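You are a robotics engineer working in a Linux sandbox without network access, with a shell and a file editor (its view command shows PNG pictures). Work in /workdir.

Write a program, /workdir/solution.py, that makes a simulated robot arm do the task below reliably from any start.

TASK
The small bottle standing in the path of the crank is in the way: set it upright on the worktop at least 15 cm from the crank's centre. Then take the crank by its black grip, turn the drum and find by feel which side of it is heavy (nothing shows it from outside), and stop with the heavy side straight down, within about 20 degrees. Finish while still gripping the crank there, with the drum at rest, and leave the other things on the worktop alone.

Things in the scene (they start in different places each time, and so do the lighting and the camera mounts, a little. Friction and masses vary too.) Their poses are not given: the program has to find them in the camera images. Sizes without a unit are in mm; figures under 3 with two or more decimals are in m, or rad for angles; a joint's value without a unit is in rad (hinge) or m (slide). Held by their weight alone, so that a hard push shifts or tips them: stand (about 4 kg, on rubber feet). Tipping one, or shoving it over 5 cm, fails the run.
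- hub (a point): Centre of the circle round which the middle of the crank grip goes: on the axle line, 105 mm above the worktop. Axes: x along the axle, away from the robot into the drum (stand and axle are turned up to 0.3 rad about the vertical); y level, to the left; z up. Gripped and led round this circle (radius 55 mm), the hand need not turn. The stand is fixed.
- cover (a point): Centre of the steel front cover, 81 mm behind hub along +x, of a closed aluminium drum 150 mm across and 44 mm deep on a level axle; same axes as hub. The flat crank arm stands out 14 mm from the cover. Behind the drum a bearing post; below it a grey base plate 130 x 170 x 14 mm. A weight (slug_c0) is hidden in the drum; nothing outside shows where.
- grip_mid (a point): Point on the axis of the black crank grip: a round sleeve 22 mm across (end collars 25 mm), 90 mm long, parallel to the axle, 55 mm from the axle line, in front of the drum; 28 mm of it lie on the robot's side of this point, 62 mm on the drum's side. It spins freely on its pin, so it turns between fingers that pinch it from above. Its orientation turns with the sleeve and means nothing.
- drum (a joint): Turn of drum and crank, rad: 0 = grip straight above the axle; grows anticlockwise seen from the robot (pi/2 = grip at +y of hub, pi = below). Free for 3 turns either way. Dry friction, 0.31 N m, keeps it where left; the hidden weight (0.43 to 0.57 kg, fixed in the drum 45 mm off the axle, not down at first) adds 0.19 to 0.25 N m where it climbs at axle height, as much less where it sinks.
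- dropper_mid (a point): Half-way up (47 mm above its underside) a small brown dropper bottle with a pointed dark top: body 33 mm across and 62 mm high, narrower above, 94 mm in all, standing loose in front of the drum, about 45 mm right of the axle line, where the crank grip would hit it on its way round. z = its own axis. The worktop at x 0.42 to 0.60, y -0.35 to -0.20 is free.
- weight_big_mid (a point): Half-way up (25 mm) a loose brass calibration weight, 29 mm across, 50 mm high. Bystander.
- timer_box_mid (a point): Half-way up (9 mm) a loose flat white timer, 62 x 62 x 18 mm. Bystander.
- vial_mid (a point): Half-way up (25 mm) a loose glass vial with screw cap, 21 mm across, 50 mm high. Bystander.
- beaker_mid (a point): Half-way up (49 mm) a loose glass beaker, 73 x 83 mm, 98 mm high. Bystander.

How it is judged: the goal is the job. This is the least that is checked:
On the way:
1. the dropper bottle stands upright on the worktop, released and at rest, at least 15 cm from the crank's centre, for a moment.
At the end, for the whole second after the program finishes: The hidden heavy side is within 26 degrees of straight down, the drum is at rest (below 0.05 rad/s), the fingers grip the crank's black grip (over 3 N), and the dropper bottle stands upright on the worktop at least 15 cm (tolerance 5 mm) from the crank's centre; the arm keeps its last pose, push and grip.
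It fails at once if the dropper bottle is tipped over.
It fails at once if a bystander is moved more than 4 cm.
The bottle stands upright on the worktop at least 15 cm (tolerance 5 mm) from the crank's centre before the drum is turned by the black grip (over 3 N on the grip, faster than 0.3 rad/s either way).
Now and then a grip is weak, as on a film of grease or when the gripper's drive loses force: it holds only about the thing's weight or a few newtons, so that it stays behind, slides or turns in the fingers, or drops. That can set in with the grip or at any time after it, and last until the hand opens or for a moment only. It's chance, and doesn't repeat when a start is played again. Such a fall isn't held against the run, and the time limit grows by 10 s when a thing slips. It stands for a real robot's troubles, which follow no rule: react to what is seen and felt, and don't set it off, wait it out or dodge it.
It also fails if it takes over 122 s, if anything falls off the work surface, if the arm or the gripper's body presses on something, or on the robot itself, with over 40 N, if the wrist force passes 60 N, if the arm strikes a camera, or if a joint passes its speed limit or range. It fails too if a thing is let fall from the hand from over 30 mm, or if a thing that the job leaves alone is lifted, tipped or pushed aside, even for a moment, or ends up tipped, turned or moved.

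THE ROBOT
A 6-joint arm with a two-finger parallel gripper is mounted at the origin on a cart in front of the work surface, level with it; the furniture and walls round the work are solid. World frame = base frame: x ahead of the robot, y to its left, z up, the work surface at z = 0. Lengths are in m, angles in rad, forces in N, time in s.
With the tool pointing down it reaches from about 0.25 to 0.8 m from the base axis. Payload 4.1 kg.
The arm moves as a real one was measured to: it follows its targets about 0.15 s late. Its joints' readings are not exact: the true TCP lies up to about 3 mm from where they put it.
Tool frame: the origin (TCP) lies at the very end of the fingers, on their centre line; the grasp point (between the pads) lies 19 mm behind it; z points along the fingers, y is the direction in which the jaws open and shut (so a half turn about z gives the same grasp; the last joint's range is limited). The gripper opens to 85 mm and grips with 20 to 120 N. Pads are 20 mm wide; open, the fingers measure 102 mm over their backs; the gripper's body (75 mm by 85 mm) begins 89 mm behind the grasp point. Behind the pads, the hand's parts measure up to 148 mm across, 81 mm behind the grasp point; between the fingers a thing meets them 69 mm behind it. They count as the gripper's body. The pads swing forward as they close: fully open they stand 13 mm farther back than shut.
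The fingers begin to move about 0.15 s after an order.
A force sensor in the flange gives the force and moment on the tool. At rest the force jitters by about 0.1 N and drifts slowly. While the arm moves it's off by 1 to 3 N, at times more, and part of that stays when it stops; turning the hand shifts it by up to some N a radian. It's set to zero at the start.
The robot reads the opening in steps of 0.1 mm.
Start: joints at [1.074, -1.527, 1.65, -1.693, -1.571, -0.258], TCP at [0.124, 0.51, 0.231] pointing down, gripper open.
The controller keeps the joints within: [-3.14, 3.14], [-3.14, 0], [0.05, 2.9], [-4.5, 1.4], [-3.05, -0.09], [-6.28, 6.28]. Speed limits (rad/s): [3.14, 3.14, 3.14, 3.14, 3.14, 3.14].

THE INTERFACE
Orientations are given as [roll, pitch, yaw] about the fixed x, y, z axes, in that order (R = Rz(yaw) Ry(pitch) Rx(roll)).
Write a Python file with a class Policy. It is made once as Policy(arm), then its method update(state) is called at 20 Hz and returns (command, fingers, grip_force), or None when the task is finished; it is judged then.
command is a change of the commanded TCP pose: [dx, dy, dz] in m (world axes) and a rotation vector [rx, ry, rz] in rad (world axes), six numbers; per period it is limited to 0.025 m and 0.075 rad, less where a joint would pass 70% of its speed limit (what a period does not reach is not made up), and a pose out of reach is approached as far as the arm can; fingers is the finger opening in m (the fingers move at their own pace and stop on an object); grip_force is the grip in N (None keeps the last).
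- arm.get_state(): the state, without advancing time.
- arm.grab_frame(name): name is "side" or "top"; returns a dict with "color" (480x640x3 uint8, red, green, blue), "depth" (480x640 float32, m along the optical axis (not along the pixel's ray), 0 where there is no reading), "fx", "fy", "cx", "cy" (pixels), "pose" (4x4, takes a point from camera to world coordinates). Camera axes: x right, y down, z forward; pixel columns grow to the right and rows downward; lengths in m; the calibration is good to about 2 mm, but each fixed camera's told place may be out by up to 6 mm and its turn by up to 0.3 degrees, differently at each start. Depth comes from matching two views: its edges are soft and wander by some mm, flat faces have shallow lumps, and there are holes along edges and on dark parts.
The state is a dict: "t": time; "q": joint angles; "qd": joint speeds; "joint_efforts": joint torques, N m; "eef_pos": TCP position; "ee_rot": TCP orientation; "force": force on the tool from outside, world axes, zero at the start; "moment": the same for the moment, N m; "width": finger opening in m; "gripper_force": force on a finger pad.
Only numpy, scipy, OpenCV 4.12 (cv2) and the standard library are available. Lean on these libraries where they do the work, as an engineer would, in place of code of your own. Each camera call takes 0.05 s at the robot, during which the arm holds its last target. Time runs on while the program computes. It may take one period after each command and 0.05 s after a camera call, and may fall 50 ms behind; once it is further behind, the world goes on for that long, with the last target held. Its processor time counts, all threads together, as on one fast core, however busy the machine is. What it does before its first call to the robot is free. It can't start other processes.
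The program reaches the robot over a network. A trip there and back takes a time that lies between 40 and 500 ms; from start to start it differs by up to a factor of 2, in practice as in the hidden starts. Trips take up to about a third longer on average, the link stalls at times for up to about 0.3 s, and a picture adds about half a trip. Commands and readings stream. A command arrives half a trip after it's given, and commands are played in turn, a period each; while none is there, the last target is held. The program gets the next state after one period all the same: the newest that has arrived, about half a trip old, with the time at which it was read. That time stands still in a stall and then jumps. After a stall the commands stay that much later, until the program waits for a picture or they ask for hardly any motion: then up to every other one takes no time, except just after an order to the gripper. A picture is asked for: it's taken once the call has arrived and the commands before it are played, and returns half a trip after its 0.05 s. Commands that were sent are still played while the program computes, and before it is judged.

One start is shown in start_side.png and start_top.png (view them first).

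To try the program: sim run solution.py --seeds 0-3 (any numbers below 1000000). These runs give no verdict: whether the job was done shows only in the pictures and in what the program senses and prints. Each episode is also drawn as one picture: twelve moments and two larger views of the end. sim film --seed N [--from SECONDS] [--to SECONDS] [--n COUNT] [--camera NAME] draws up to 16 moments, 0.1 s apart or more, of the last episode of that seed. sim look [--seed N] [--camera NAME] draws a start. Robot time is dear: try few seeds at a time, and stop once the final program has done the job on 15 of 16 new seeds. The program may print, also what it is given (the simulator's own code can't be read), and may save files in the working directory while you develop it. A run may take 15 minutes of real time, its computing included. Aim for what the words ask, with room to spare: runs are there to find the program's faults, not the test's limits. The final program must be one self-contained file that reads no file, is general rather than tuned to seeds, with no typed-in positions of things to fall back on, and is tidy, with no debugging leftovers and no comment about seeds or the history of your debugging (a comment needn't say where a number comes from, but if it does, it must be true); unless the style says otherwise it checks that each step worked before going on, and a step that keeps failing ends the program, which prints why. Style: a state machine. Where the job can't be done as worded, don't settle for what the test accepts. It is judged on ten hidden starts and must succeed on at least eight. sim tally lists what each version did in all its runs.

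View /workdir/start_side.png

View /workdir/start_top.png

```bash
cd /workdir; ls -la; sim --help; sim run --help; sim look --help; sim film --help; nproc; python3 -c "import numpy,scipy,cv2;print(numpy.__version__,scipy.__version__,cv2.__version__)"; python3 -c "import matplotlib"
```

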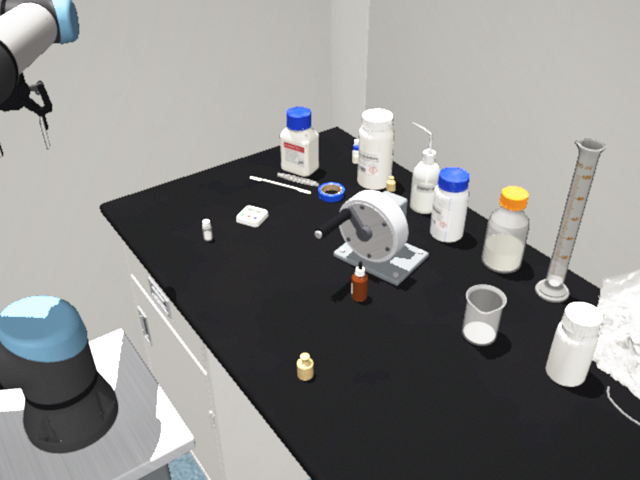

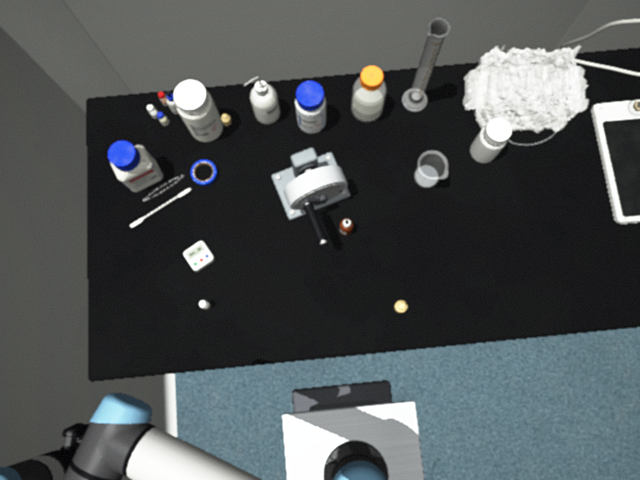

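```text
total 856
drwxr-xr-x  3 agent agent   4096 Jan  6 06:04 .
drwxr-xr-x 23 root  root    4096 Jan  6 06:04 ..
drwxr-xr-x  2 agent agent   4096 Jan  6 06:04 pics
-rw-r--r--  1 agent agent 396271 Jan  1  1970 start_side.png
-rw-r--r--  1 agent agent 466628 Jan  1  1970 start_top.png
usage: sim [-h] {run,look,film,tally} ...

positional arguments:
  {run,look,film,tally}

options:
  -h, --help            show this help message and exit
usage: sim run [-h] [--seeds SEEDS] [--film] program

positional arguments:
  program

options:
  -h, --help     show this help message and exit
  --seeds SEEDS
  --film
usage: sim look [-h] [--seed SEED] [--camera CAMERA]

options:
  -h, --help       show this help message and exit
  --seed SEED
  --camera CAMERA
usage: sim film [-h] [--seed SEED] [--from START] [--to STOP] [--n N]
                [--camera CAMERA]

options:
  -h, --help       show this help message and exit
  --seed SEED
  --from START
  --to STOP
  --n N
  --camera CAMERA
4
2.3.5 1.16.1 4.12.0
Traceback (most recent call last):
  File "<string>", line 1, in <module>
    import matplotlib
ModuleNotFoundError: No module named 'matplotlib'
```

```bash
cd /workdir; mkdir -p data; cat > grab.py <<'E'
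import numpy as np, pickle, time, os, glob
class Policy:
    def __init__(s, arm):
        s.arm=arm
    def update(s, st):
        print({k:np.round(v,4) for k,v in st.items()})
        fr={}
        for i in range(3):
          for n in ("side","top"):
            fr[n+str(i)]=s.arm.grab_frame(n)
            print(s.arm.get_state()['t'])
        k=len(glob.glob('/workdir/data/f*.pkl'))
        pickle.dump(fr,open('/workdir/data/f%d_%d.pkl'%(k,int(fr['top0']['color'].sum())%1000),'wb'))
        print(k,fr['top0']['pose'],fr['side0']['pose'],[fr['top0'][a] for a in ('fx','fy','cx','cy')],[fr['side0'][a] for a in ('fx','fy','cx','cy')])
        return None
E
sim run grab.py --seeds 0-5; ls data pics; sim tally
```

```text
seed 0: ran (3.53 s)
  peaks (forces smoothed over 0.04 s; joint_speed as a share of its limit): {'wrist_N': 0.02, 'joint_speed': 0.0}
  printed:
    {'t': np.float64(0.0), 'q': array([ 1.0739, -1.5271,  1.6496, -1.6932, -1.5708, -0.2581]), 'qd': array([ 0.0006, -0.0001, -0.0012, -0.0009, -0.0007, -0.0002]), 'joint_efforts': array([ 3.49000e-02, -2.48609e+01, -2.29459e+01, -2.55890e+00,
           -2.00000e-03,  1.71000e-02]), 'eef_pos': array([0.1242, 0.5101, 0.2312]), 'ee_rot': array([-3.1416e+00,  1.0000e-04,  1.3320e+00]), 'force': array([0., 0., 0.]), 'moment': array([-0.    , -0.0006,  0.0004]), 'gripper_force': np.float64(0.0), 'width': np.float64(0.0854)}
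    0.2667
    0.6333
    1.0083
    1.3833
    1.75
    2.125
    1 [[-4.33162216e-03 -9.77686670e-01  2.10023839e-01  2.73023132e-01]
     [-9.99990072e-01  4.01536610e-03 -1.93220563e-03  5.23901753e-02]
     [ 1.04576908e-03 -2.10030123e-01 -9.77694356e-01  1.40653486e+00]
     [ 0.00000000e+00  0.00000000e+00  0.00000000e+00  1.00000000e+00]] [[ 0.80989727 -0.35937744  0.46358848 -0.07728898]
     [-0.58624061 -0.46937039  0.66031309 -0.84307365]
     [-0.01970693 -0.80656016 -0.59082345  0.89592873]
     [ 0.          0.          0.          1.        ]] [561.1075361243086, 561.1075361243086, 323.67520457441384, 235.4722568222894] [657.6068029756315, 657.6068029756315, 314.9658261865631, 245.97437134126423]
seed 1: ran (3.63 s)
  peaks (forces smoothed over 0.04 s; joint_speed as a share of its limit): {'wrist_N': 0.02, 'joint_speed': 0.0}
  printed:
    {'t': np.float64(0.0), 'q': array([ 1.0739, -1.5271,  1.6496, -1.6932, -1.5708, -0.2581]), 'qd': array([-0.0001,  0.0004, -0.0011, -0.0005,  0.0012,  0.0007]), 'joint_efforts': array([  0.0442, -24.9171, -22.9247,  -2.5526,   0.0454,   0.0399]), 'eef_pos': array([0.1242, 0.5101, 0.2312]), 'ee_rot': array([-3.1416e+00,  1.0000e-04,  1.3320e+00]), 'force': array([0., 0., 0.]), 'moment': array([0.007 , 0.0046, 0.0026]), 'gripper_force': np.float64(0.0), 'width': np.float64(0.0854)}
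    0.2833
    0.675
    1.0583
    1.45
    1.825
    2.225
    2 [[-0.01898929 -0.98235996  0.18603308  0.27279936]
     [-0.99981458  0.01806298 -0.00667316  0.04169958]
     [ 0.00319513 -0.1861253  -0.98252082  1.40205111]
     [ 0.          0.          0.          1.        ]] [[ 0.81746245 -0.36095629  0.44884931 -0.05970668]
     [-0.57592325 -0.50111479  0.64590741 -0.83808205]
     [-0.00821932 -0.7865078  -0.61752564  0.9191313 ]
     [ 0.          0.          0.          1.        ]] [561.1075361243086, 561.1075361243086, 323.67520457441384, 235.4722568222894] [657.6068029756315, 657.6068029756315, 314.9658261865631, 245.97437134126423]
seed 2: ran (3.48 s)
  peaks (forces smoothed over 0.04 s; joint_speed as a share of its limit): {'wrist_N': 0.02, 'joint_speed': 0.0}
  printed:
    {'t': np.float64(0.0), 'q': array([ 1.0739, -1.5271,  1.6496, -1.6932, -1.5708, -0.2581]), 'qd': array([-0.0003, -0.0002,  0.0004, -0.0001,  0.0007, -0.0009]), 'joint_efforts': array([ 3.51000e-02, -2.49549e+01, -2.29476e+01, -2.55980e+00,
            1.90000e-03, -3.09000e-02]), 'eef_pos': array([0.1242, 0.5101, 0.2312]), 'ee_rot': array([-3.1416e+00,  1.0000e-04,  1.3320e+00]), 'force': array([0., 0., 0.]), 'moment': array([-0.0001,  0.001 ,  0.0008]), 'gripper_force': np.float64(0.0), 'width': np.float64(0.0854)}
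    0.2667
    0.625
    0.9833
    1.35
    1.7167
    2.075
    0 [[-0.02449354 -0.97846177  0.20496981  0.25907129]
     [-0.99966893  0.02558872  0.00269383  0.03417502]
     [-0.00788072 -0.20483597 -0.97876459  1.43092008]
     [ 0.          0.          0.          1.        ]] [[ 0.8215275  -0.34375205  0.4548924  -0.05462761]
     [-0.5699509  -0.47304562  0.67185104 -0.8431347 ]
     [-0.01576531 -0.81121043 -0.58454177  0.91421837]
     [ 0.          0.          0.          1.        ]] [561.1075361243086, 561.1075361243086, 323.67520457441384, 235.4722568222894] [657.6068029756315, 657.6068029756315, 314.9658261865631, 245.97437134126423]
seed 3: ran (4.3 s)
  peaks (forces smoothed over 0.04 s; joint_speed as a share of its limit): {'wrist_N': 0.02, 'joint_speed': 0.0}
  printed:
    {'t': np.float64(0.0), 'q': array([ 1.0739, -1.5271,  1.6496, -1.6932, -1.5708, -0.2581]), 'qd': array([-0.0004,  0.0007, -0.0001,  0.0001, -0.0001, -0.0007]), 'joint_efforts': array([-8.00000e-04, -2.50184e+01, -2.29573e+01, -2.51170e+00,
            2.21000e-02, -6.20000e-03]), 'eef_pos': array([0.1242, 0.5101, 0.2312]), 'ee_rot': array([-3.1415e+00,  1.0000e-04,  1.3320e+00]), 'force': array([0., 0., 0.]), 'moment': array([-0.0055,  0.0009,  0.0042]), 'gripper_force': np.float64(0.0), 'width': np.float64(0.0854)}
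    0.35
    0.85
    1.35
    1.85
    2.35
    2.85
    3 [[-0.01227258 -0.98114724  0.19287165  0.2743216 ]
     [-0.9999109   0.01305507  0.00278662  0.03374889]
     [-0.00525204 -0.19282026 -0.98122004  1.42583698]
     [ 0.          0.          0.          1.        ]] [[ 0.82935422 -0.31534566  0.46122521 -0.07767499]
     [-0.55812802 -0.50568408  0.65785768 -0.84559143]
     [ 0.02578167 -0.80301976 -0.59539447  0.91091488]
     [ 0.          0.          0.          1.        ]] [561.1075361243086, 561.1075361243086, 323.67520457441384, 235.4722568222894] [657.6068029756315, 657.6068029756315, 314.9658261865631, 245.97437134126423]
seed 4: ran (3.25 s)
  peaks (forces smoothed over 0.04 s; joint_speed as a share of its limit): {'wrist_N': 0.02, 'joint_speed': 0.0}
  printed:
    {'t': np.float64(0.0), 'q': array([ 1.0739, -1.5271,  1.6496, -1.6932, -1.5708, -0.2581]), 'qd': array([-0.    ,  0.0005, -0.0005, -0.0009, -0.0004,  0.0001]), 'joint_efforts': array([ 2.76000e-02, -2.49881e+01, -2.29575e+01, -2.54280e+00,
           -3.65000e-02, -2.35000e-02]), 'eef_pos': array([0.1242, 0.5101, 0.2312]), 'ee_rot': array([-3.1416e+00,  1.0000e-04,  1.3320e+00]), 'force': array([0., 0., 0.]), 'moment': array([ 0.001 , -0.0018,  0.0085]), 'gripper_force': np.float64(0.0), 'width': np.float64(0.0854)}
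    0.2333
    0.5583
    0.8833
    1.2083
    1.5333
    1.8583
    4 [[-0.07206352 -0.97469052  0.21162525  0.27498944]
     [-0.99738111  0.07172882 -0.0092682   0.03990631]
     [-0.006146   -0.21173893 -0.97730694  1.39864885]
     [ 0.          0.          0.          1.        ]] [[ 0.81824389 -0.33278831  0.46875248 -0.07068955]
     [-0.57462913 -0.49713765  0.65011962 -0.83681165]
     [ 0.0166823  -0.80131523 -0.5980097   0.91969339]
     [ 0.          0.          0.          1.        ]] [561.1075361243086, 561.1075361243086, 323.67520457441384, 235.4722568222894] [657.6068029756315, 657.6068029756315, 314.9658261865631, 245.97437134126423]
seed 5: ran (3.36 s)
  peaks (forces smoothed over 0.04 s; joint_speed as a share of its limit): {'wrist_N': 0.02, 'joint_speed': 0.0}
  printed:
    {'t': np.float64(0.0), 'q': array([ 1.0739, -1.5271,  1.6496, -1.6932, -1.5708, -0.2581]), 'qd': array([ 0.0003,  0.0013, -0.0007, -0.0013,  0.0004, -0.0002]), 'joint_efforts': array([ 3.18000e-02, -2.50667e+01, -2.30004e+01, -2.52300e+00,
           -4.80000e-02,  1.99000e-02]), 'eef_pos': array([0.1242, 0.5101, 0.2312]), 'ee_rot': array([-3.1416e+00,  1.0000e-04,  1.3320e+00]), 'force': array([0., 0., 0.]), 'moment': array([-0.0082, -0.0029, -0.0007]), 'gripper_force': np.float64(0.0), 'width': np.float64(0.0854)}
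    0.2417
    0.6
    0.9333
    1.275
    1.625
    1.9583
    5 [[-0.03644264 -0.9755238   0.21685308  0.24940856]
     [-0.99932918  0.0363608  -0.00436871  0.04009084]
     [-0.00362317 -0.21686681 -0.97619448  1.42865705]
     [ 0.          0.          0.          1.        ]] [[ 0.83427714 -0.33773914  0.43579115 -0.04875085]
     [-0.55107192 -0.48591359  0.67838612 -0.84827604]
     [-0.01736071 -0.80611429 -0.59150516  0.90501153]
     [ 0.          0.          0.          1.        ]] [561.1075361243086, 561.1075361243086, 323.67520457441384, 235.4722568222894] [657.6068029756315, 657.6068029756315, 314.9658261865631, 245.97437134126423]
6 run
data:
f0_581.pkl
f1_338.pkl
f2_506.pkl
f3_721.pkl
f4_249.pkl
f5_162.pkl

pics:
version 1, grab.py: 6 runs, on seeds 0-5; peak wrist force 0 N, highest fall 0 mm, largest shift of a thing to be left alone 0 mm
The program as it stands hasn't run.
```

```bash
cd /workdir; cat > view.py <<'E'
import numpy as np,pickle,glob,cv2,sys
def cloud(f):
    d=f['depth'];v,u=np.mgrid[:480,:640]
    P=np.stack([(u-f['cx'])/f['fx']*d,(v-f['cy'])/f['fy']*d,d],-1)
    return P@f['pose'][:3,:3].T+f['pose'][:3,3]
def proj(f,p):
    q=(np.asarray(p)-f['pose'][:3,3])@f['pose'][:3,:3]
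    return np.stack([q[...,0]/q[...,2]*f['fx']+f['cx'],q[...,1]/q[...,2]*f['fy']+f['cy']],-1)
if __name__=='__main__':
  for part in (0,1):
    rows=[]
    for fn in sorted(glob.glob('data/f*.pkl'))[part*3:part*3+3]:
        fr=pickle.load(open(fn,'rb'));row=[]
        for n in('side0','top0'):
            f=fr[n];P=cloud(f);c=proj(f,[.6,0,.07]).astype(int)
            z=cv2.applyColorMap(np.clip((P[...,2]+.02)/.22*255,0,255).astype(np.uint8),cv2.COLORMAP_TURBO);z[f['depth']==0]=255
            col=(255*(f['color'][...,::-1]/255.)**.55).astype(np.uint8)
            for im in(col,z):
                row.append(cv2.resize(im[c[1]-80:c[1]+80,c[0]-80:c[0]+80],None,fx=3,fy=3,interpolation=cv2.INTER_NEAREST))
        rows.append(np.hstack(row))
    cv2.imwrite('v%d.png'%part,np.vstack(rows))
E
python3 view.py
```

View /workdir/v0.png

View /workdir/v1.png

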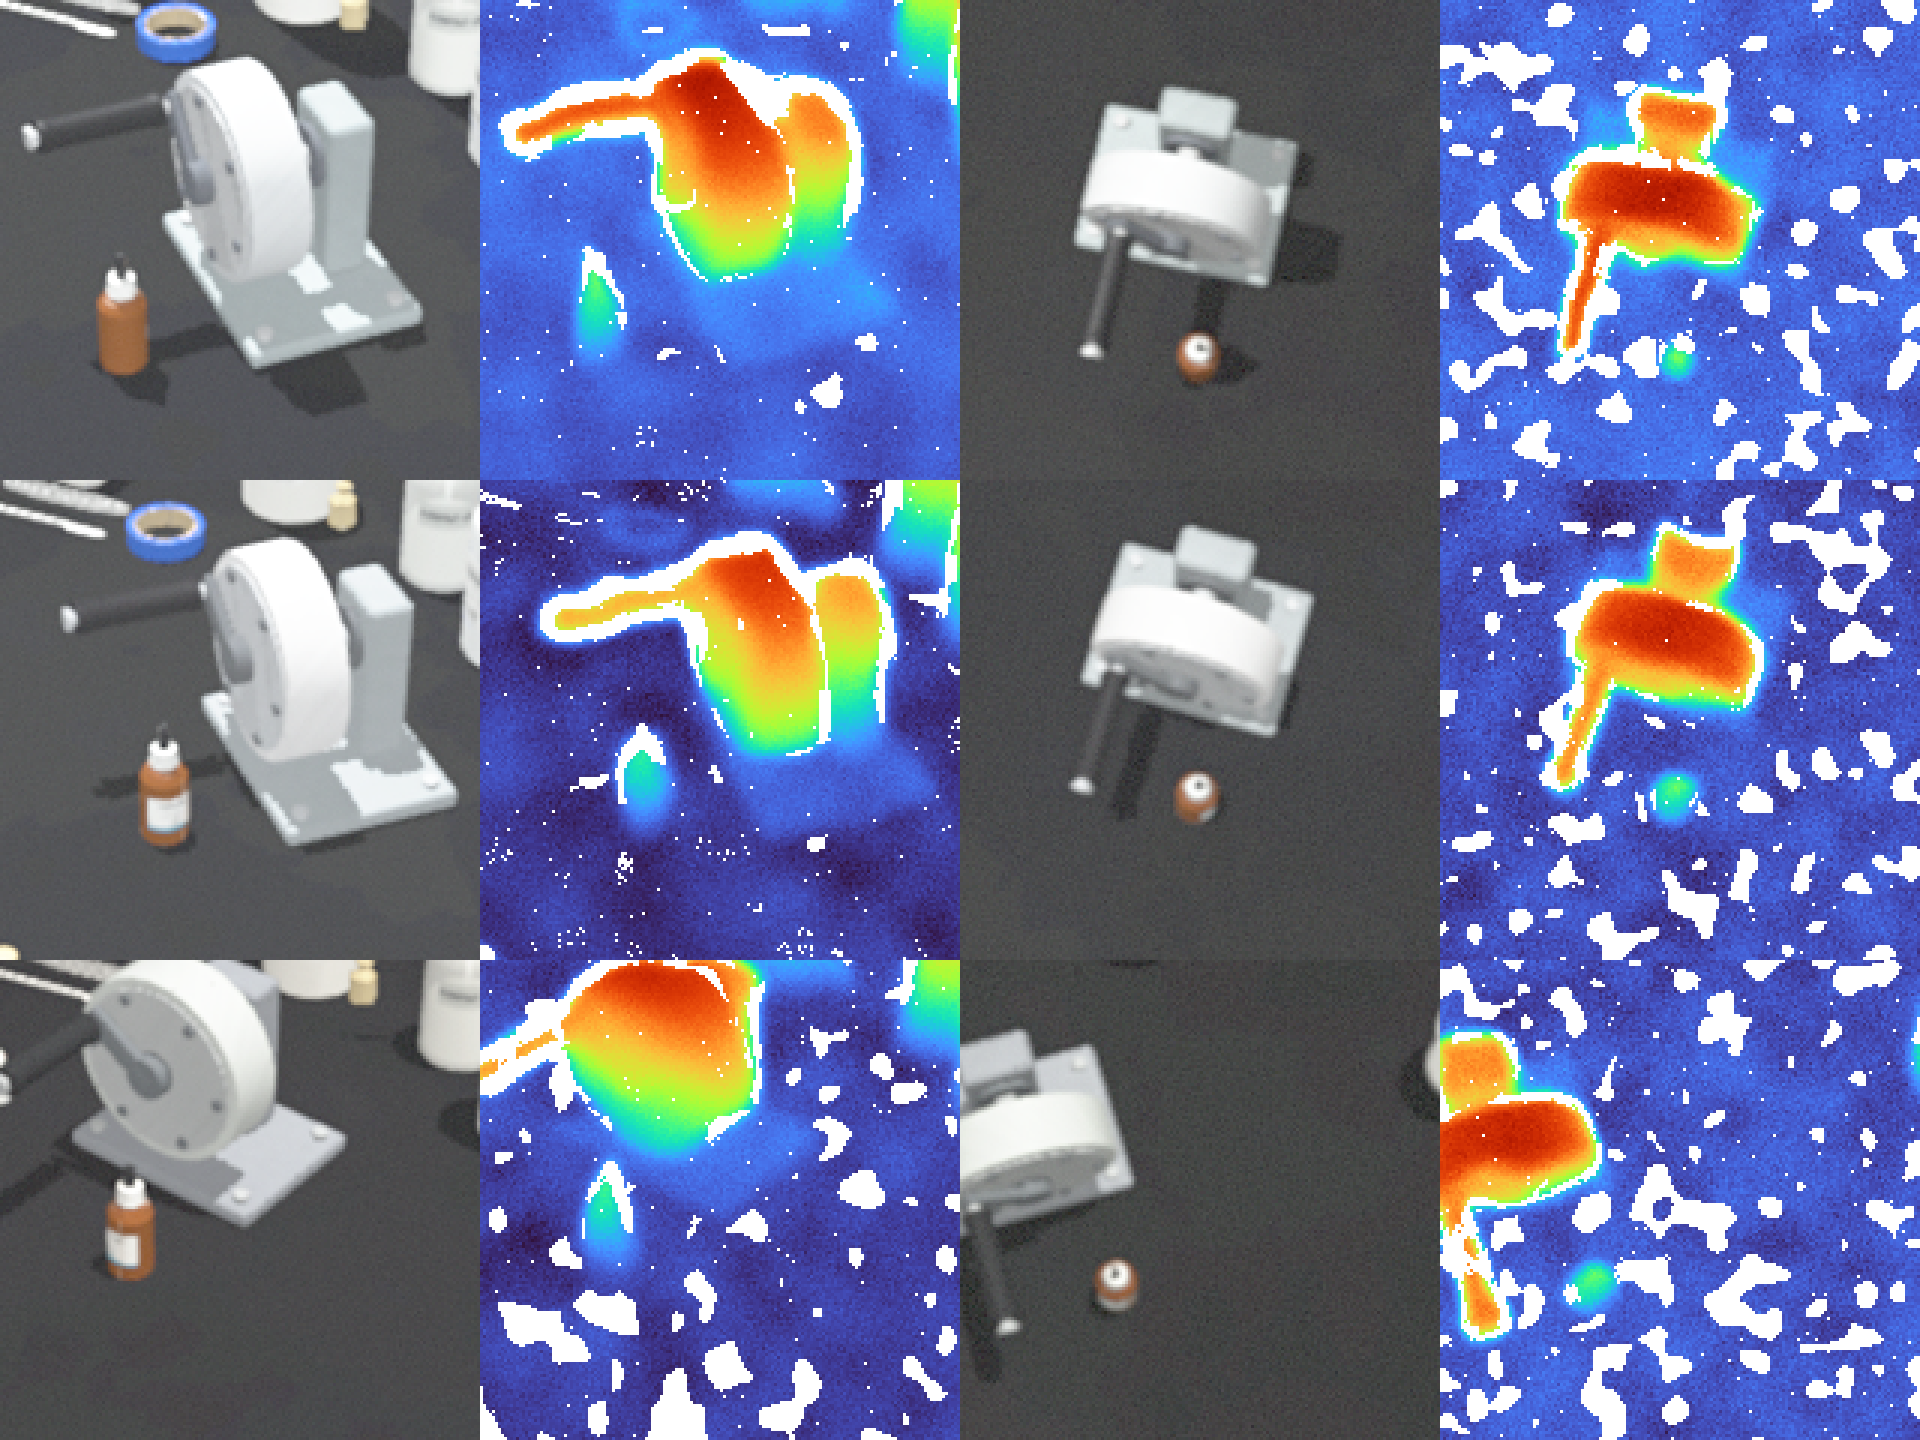

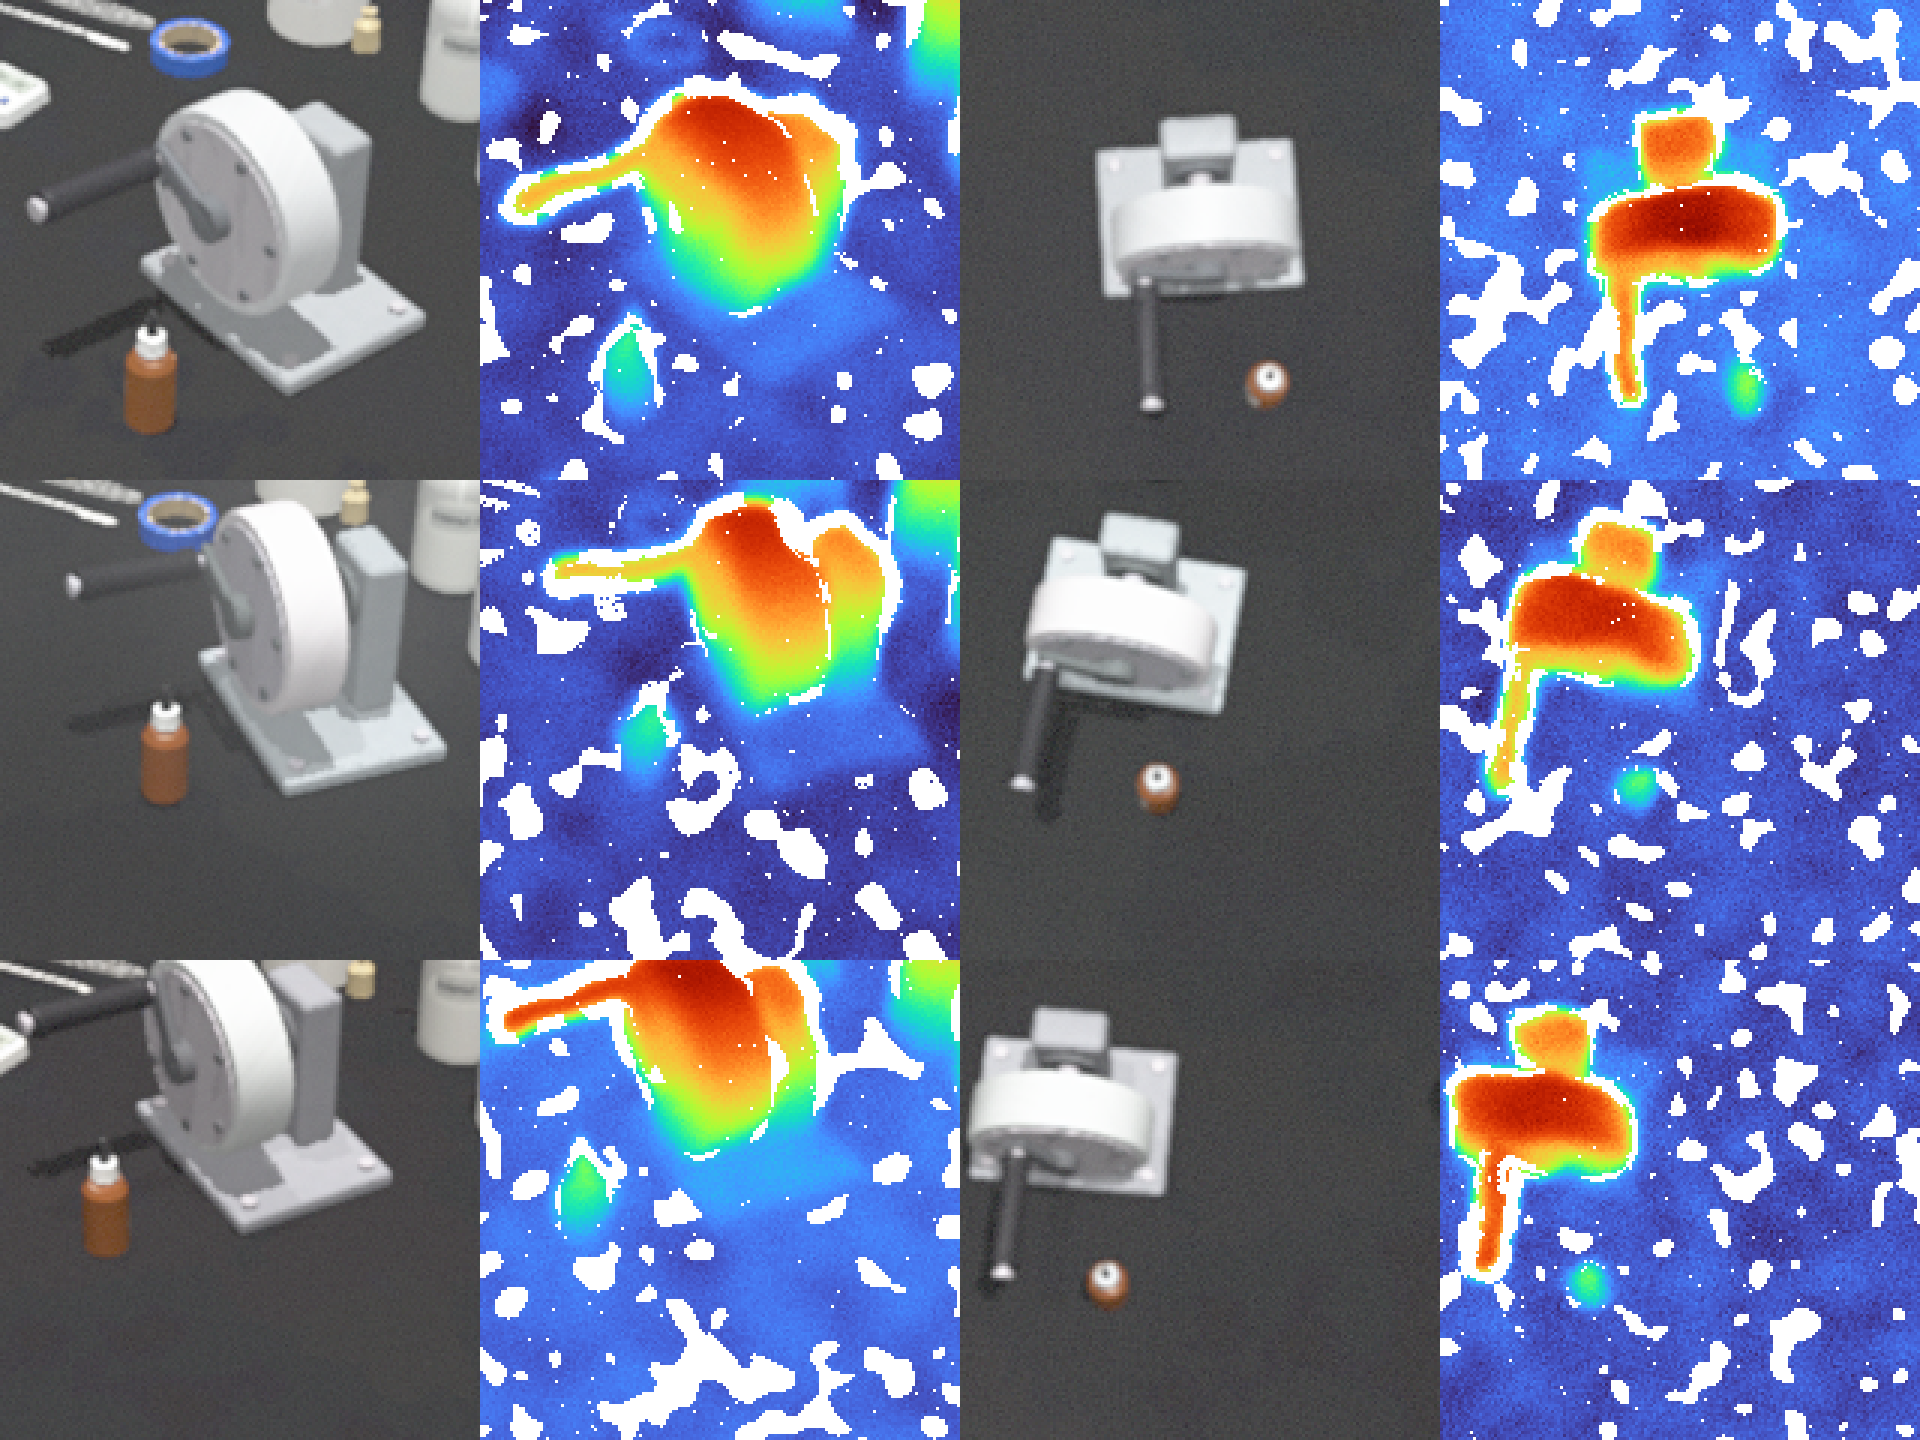

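```bash
cd /workdir; cat > lev.py <<'E'
from view import *
rows=[]
for fn in sorted(glob.glob('data/f*.pkl')):
    fr=pickle.load(open(fn,'rb'));row=[]
    for n in('side0','side1','top0','top1'):
        f=fr[n];P=cloud(f)
        m=(f['depth']>0)&(abs(P[...,2])<.02)&(f['color'].max(-1)<60)&(P[...,0]>.3)&(P[...,0]<.95)&(abs(P[...,1])<.6)
        Q=P[m];A=np.c_[Q[:,0]-.6,Q[:,1],np.ones(len(Q))];w=np.ones(len(Q),bool)
        for i in range(4):
            c=np.linalg.lstsq(A[w],Q[w,2],rcond=None)[0];r=Q[:,2]-A@c;w=abs(r)<2.5*r[w].std()
        print(fn,n,np.round(np.degrees(c[:2]),2),round(c[2]*1e3,1),round(r[w].std()*1e3,2), np.median(f['color'][m],0))
        z=P[...,2]-(P[...,0]-.6)*c[0]-P[...,1]*c[1]-c[2]
        z=cv2.applyColorMap(np.clip((z+.01)/.02*255,0,255).astype(np.uint8),cv2.COLORMAP_TURBO);z[f['depth']==0]=255
        row.append(cv2.resize(z,(480,360)))
    rows.append(np.hstack(row))
cv2.imwrite('v0.png',np.vstack(rows[:3]))
fr=pickle.load(open(sorted(glob.glob('data/f*.pkl'))[3],'rb'))
cv2.imwrite('v1.png',np.hstack([cv2.resize((255*(fr[n]['color'][...,::-1]/255.)**.6).astype(np.uint8),None,fx=1.5,fy=1.5) for n in('side0','top0')]))
E
python3 lev.py
```

View /workdir/v0.png

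View /workdir/v1.png

```text
data/f0_581.pkl side0 [0.28 0.28] 5.1 3.17 [35. 36. 39.]
data/f0_581.pkl side1 [0.23 0.25] 5.5 2.98 [35. 36. 39.]
data/f0_581.pkl top0 [0.14 0.11] 6.5 3.95 [27. 27. 27.]
data/f0_581.pkl top1 [0.17 0.15] 6.4 3.94 [27. 27. 27.]
data/f1_338.pkl side0 [-0.24  0.14] -8.4 3.05 [34. 35. 37.]
data/f1_338.pkl side1 [-0.17  0.2 ] -8.0 3.08 [34. 35. 37.]
data/f1_338.pkl top0 [0. 0.] -1.2 3.86 [26. 26. 27.]
data/f1_338.pkl top1 [0.08 0.02] -1.2 3.83 [26. 26. 27.]
data/f2_506.pkl side0 [ 0.11 -0.  ] -5.2 2.94 [26. 26. 27.]
data/f2_506.pkl side1 [-0.06 -0.01] -5.5 2.96 [26. 26. 27.]
data/f2_506.pkl top0 [-0.13  0.23] 0.6 3.88 [23. 23. 23.]
data/f2_506.pkl top1 [-0.11  0.22] 0.5 3.8 [23. 23. 23.]
data/f3_721.pkl side0 [ 0.25 -0.25] -2.5 3.23 [27. 27. 28.]
data/f3_721.pkl side1 [ 0.15 -0.24] -2.6 3.06 [27. 27. 28.]
data/f3_721.pkl top0 [-0.07 -0.21] 11.2 3.78 [25. 26. 27.]
data/f3_721.pkl top1 [-0.09 -0.2 ] 11.3 3.79 [25. 26. 27.]
data/f4_249.pkl side0 [-0.12  0.21] -3.9 2.99 [27. 27. 28.]
data/f4_249.pkl side1 [-0.2   0.23] -4.0 3.18 [27. 27. 28.]
data/f4_249.pkl top0 [-0.17 -0.02] -0.4 3.74 [24. 25. 25.]
data/f4_249.pkl top1 [-0.11 -0.02] -0.4 3.78 [24. 24. 25.]
data/f5_162.pkl side0 [0.16 0.17] 9.2 3.07 [24. 23. 24.]
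data/f5_162.pkl side1 [0.17 0.14] 8.8 3.15 [24. 23. 24.]
data/f5_162.pkl top0 [-0.01 -0.  ] 0.8 3.93 [24. 23. 24.]
data/f5_162.pkl top1 [-0.06  0.01] 0.8 3.87 [24. 23. 24.]
```

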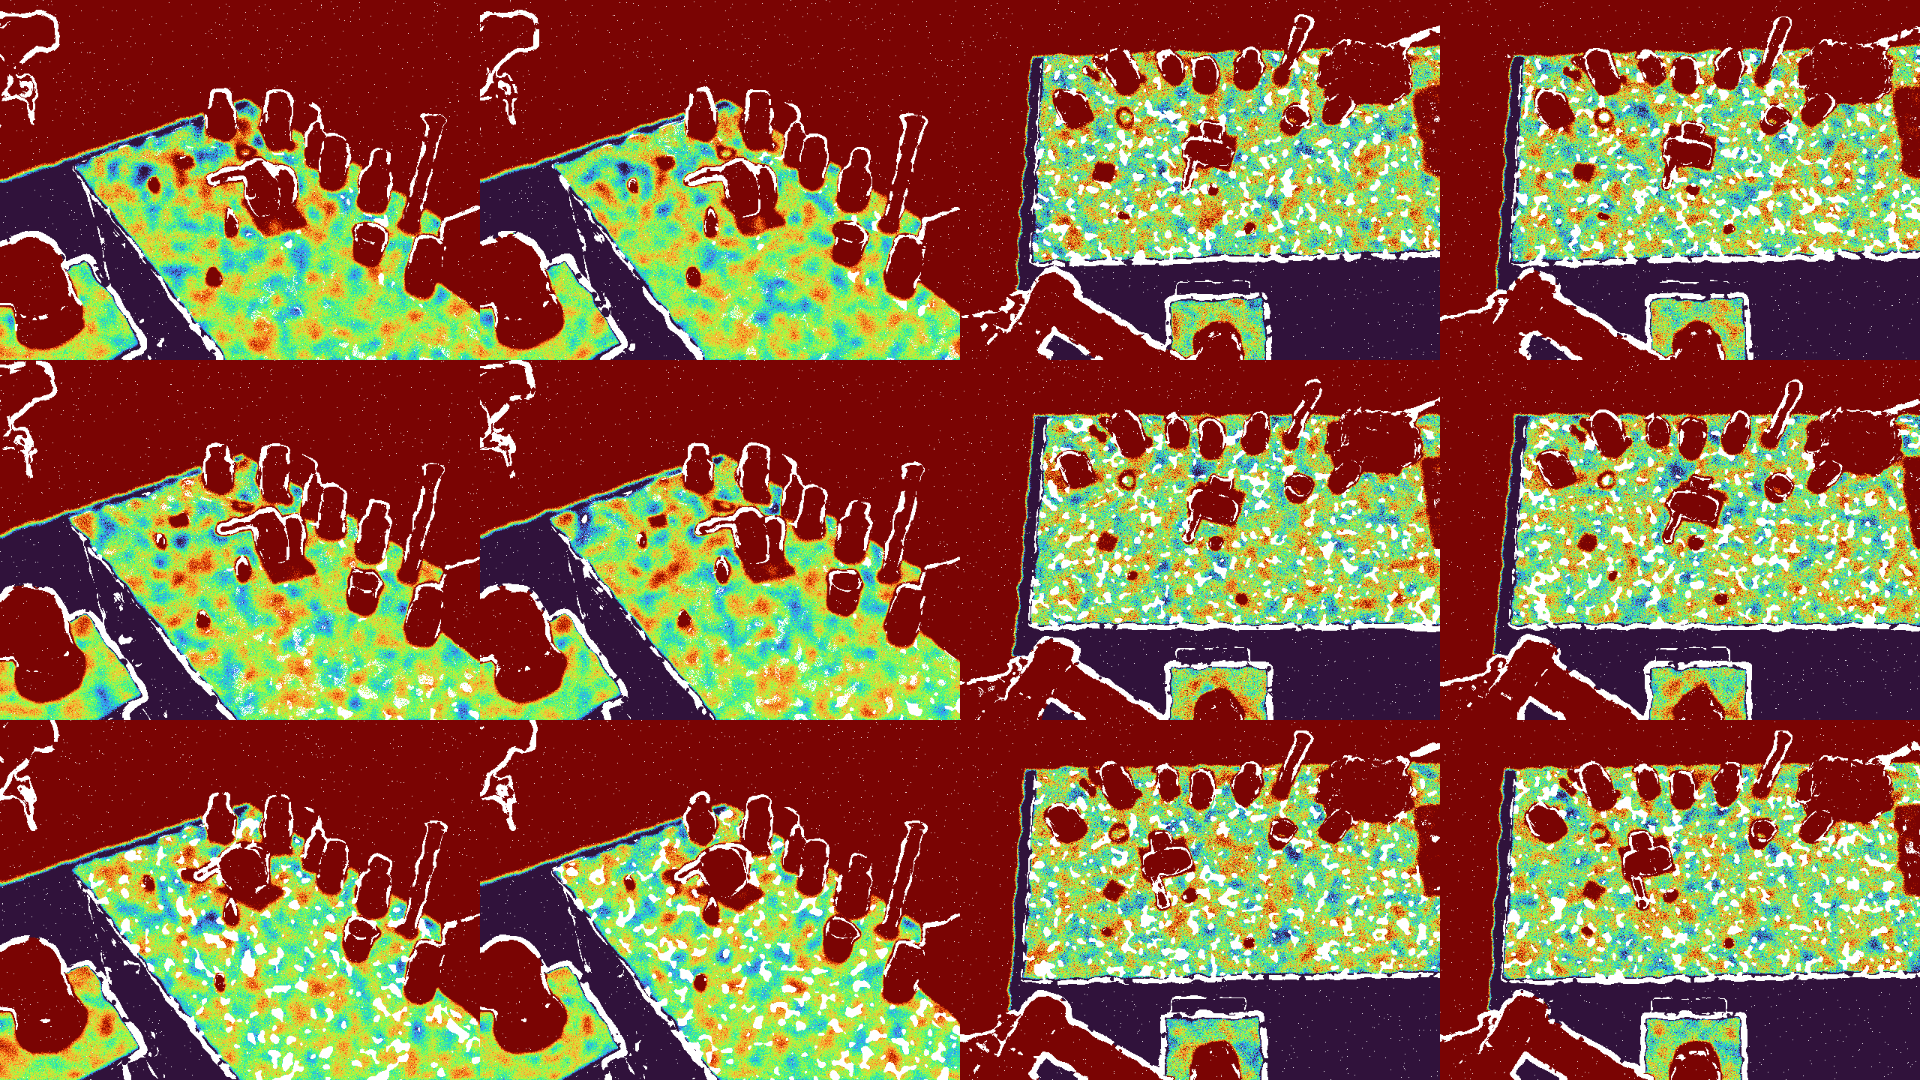

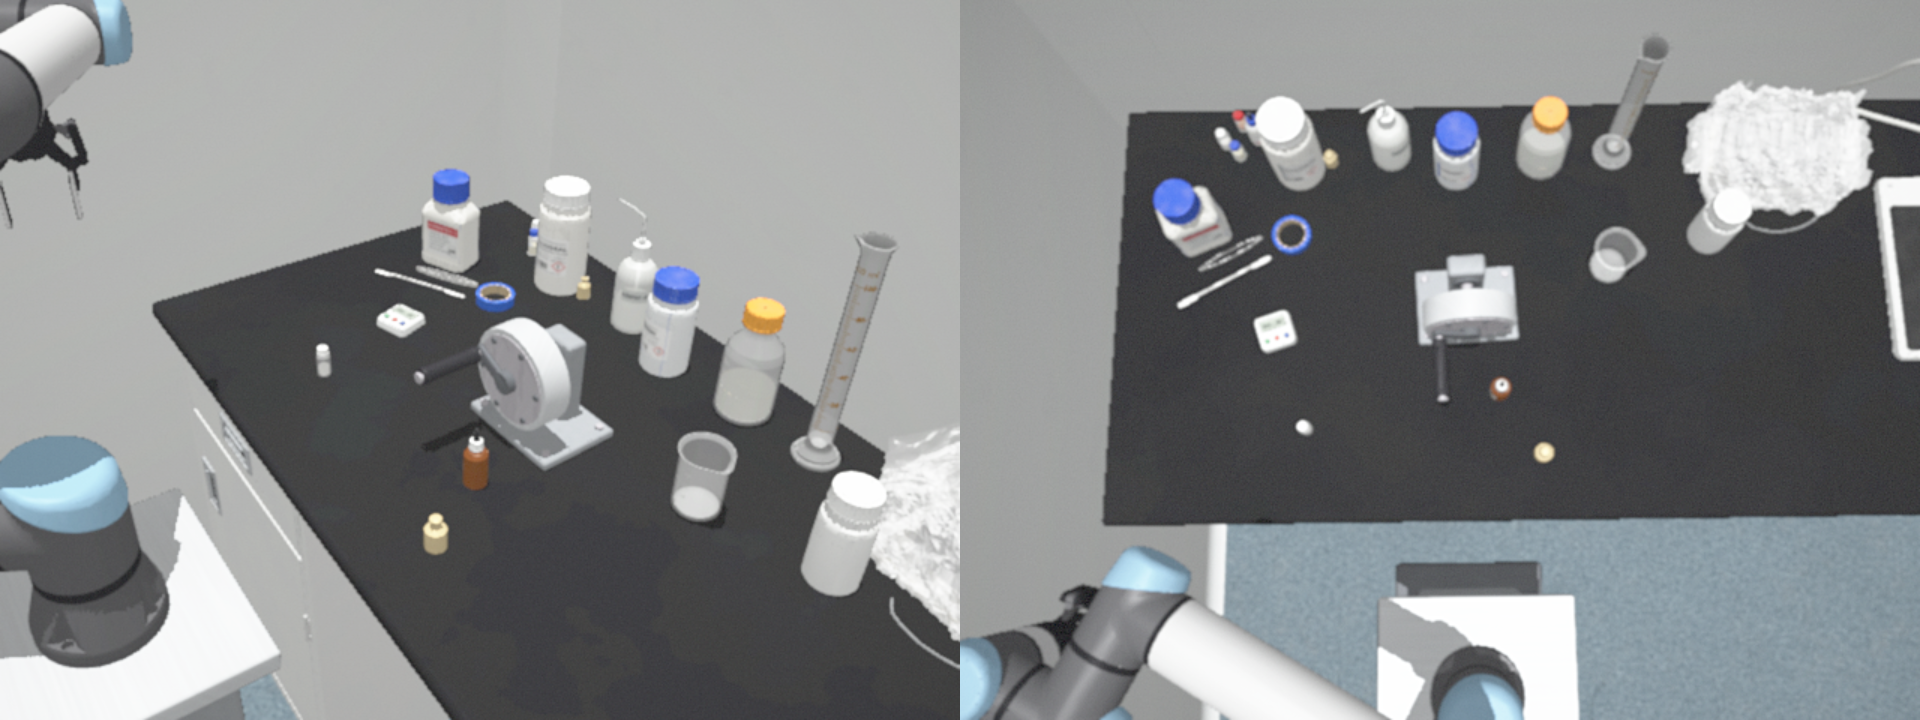

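```bash
cd /workdir; cat > z.py <<'E'
from view import *
rows=[]
for fn,cs in (('data/f0_581.pkl',None),('data/f3_721.pkl',None)):
    fr=pickle.load(open(fn,'rb'));row=[]
    for n in('side','top'):
        f=fr[n+'0'];c=proj(f,[.59,0.01,.07]).astype(int)
        col=np.mean([fr[n+str(i)]['color'] for i in range(3)],0)
        col=(255*(col[...,::-1]/255.)**.7).astype(np.uint8)
        r=75 if n=='side' else 60
        row.append(cv2.resize(col[c[1]-r:c[1]+r,c[0]-r:c[0]+r],(800,800),interpolation=cv2.INTER_CUBIC))
    rows.append(np.hstack(row))
cv2.imwrite('v0.png',np.vstack(rows))
f=fr['top0'];c=proj(f,[.59,0.01,.07]).astype(int)
np.set_printoptions(linewidth=250)
print(f['color'][c[1]-22,c[0]-45:c[0]+45,1])
print(f['color'][c[1]+42:c[1]+62,c[0]-22:c[0]-8,1])
print(f['color'][c[1]+46,c[0]+12:c[0]+34].T)
E
python3 z.py
```

View /workdir/v0.png

```text
[ 24  27  29  27  29  26  28  27  29  27  26  23  24  26  59 124 179 198 199 200 200 203 198 202 198 199 201 201 201 202 200 203 202 200 202 195 161 125 125 144 157 167 178 190 200 218 236 244 247 247 247 245 247 247 248 247 244 243 242 241 241 240
 237 234 234 233 232 228 225 221 219 213 214 210 208 206 207 206 209 185 124  60  29  24  29  25  28  26  30  30]
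[[ 29  24  28  26  25  27  34  46  59  53  41  28  32  23]
 [ 25  26  26  25  25  26  36  44  54  49  40  34  28  22]
 [ 29  28  33  27  21  27  37  39  45  43  37  31  30  25]
 [ 26  25  29  23  28  29  33  42  46  41  41  36  31  28]
 [ 31  26  22  32  23  26  29  40  47  49  39  36  28  28]
 [ 29  28  24  27  26  24  29  39  60  67  57  47  30  23]
 [ 28  30  27  26  24  25  33  68 112 139 130  93  50  26]
 [ 26  22  32  24  24  20  50 111 182 216 205 164 107  54]
 [ 25  26  24  23  22  29  73 144 198 225 214 187 143  83]
 [ 23  26  28  27  25  33  77 132 166 181 174 153 123  75]
 [ 23  28  25  24  27  27  48  78  95  97  91  80  65  39]
 [ 28  24  27  26  23  20  23  28  30  30  29  25  20  18]
 [ 26  26  28  27  26  22  25  20  18  11  13  13  11  17]
 [ 25  27  24  23  22  30  24  24  22  19  17  12  21  20]
 [ 32  27  29  28  27  28  27  24  26  20  25  23  22  18]
 [ 27  25  24  22  28  29  26  30  27  24  26  23  20  26]
 [ 26  23  21  25  27  29  24  27  29  26  24  24  27  21]
 [ 24  27  25  24  27  25  25  20  31  20  26  22  27  25]
 [ 27  27  25  26  23  25  26  24  25  26  22  20  27  26]
 [ 26  24  26  24  30  26  23  29  26  25  24  22  22  23]]
[[ 22  25  26  24  28  26  32  53  71  95 106 111 120 123 125 128 128 128 124 109  70  38]
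 [ 23  25  24  26  28  27  32  47  49  51  49  53  74  93 107 109 101  88  77  63  39  26]
 [ 26  29  30  25  27  28  35  45  40  32  23  30  58  82 100 102  91  72  57  44  26  25]]
```

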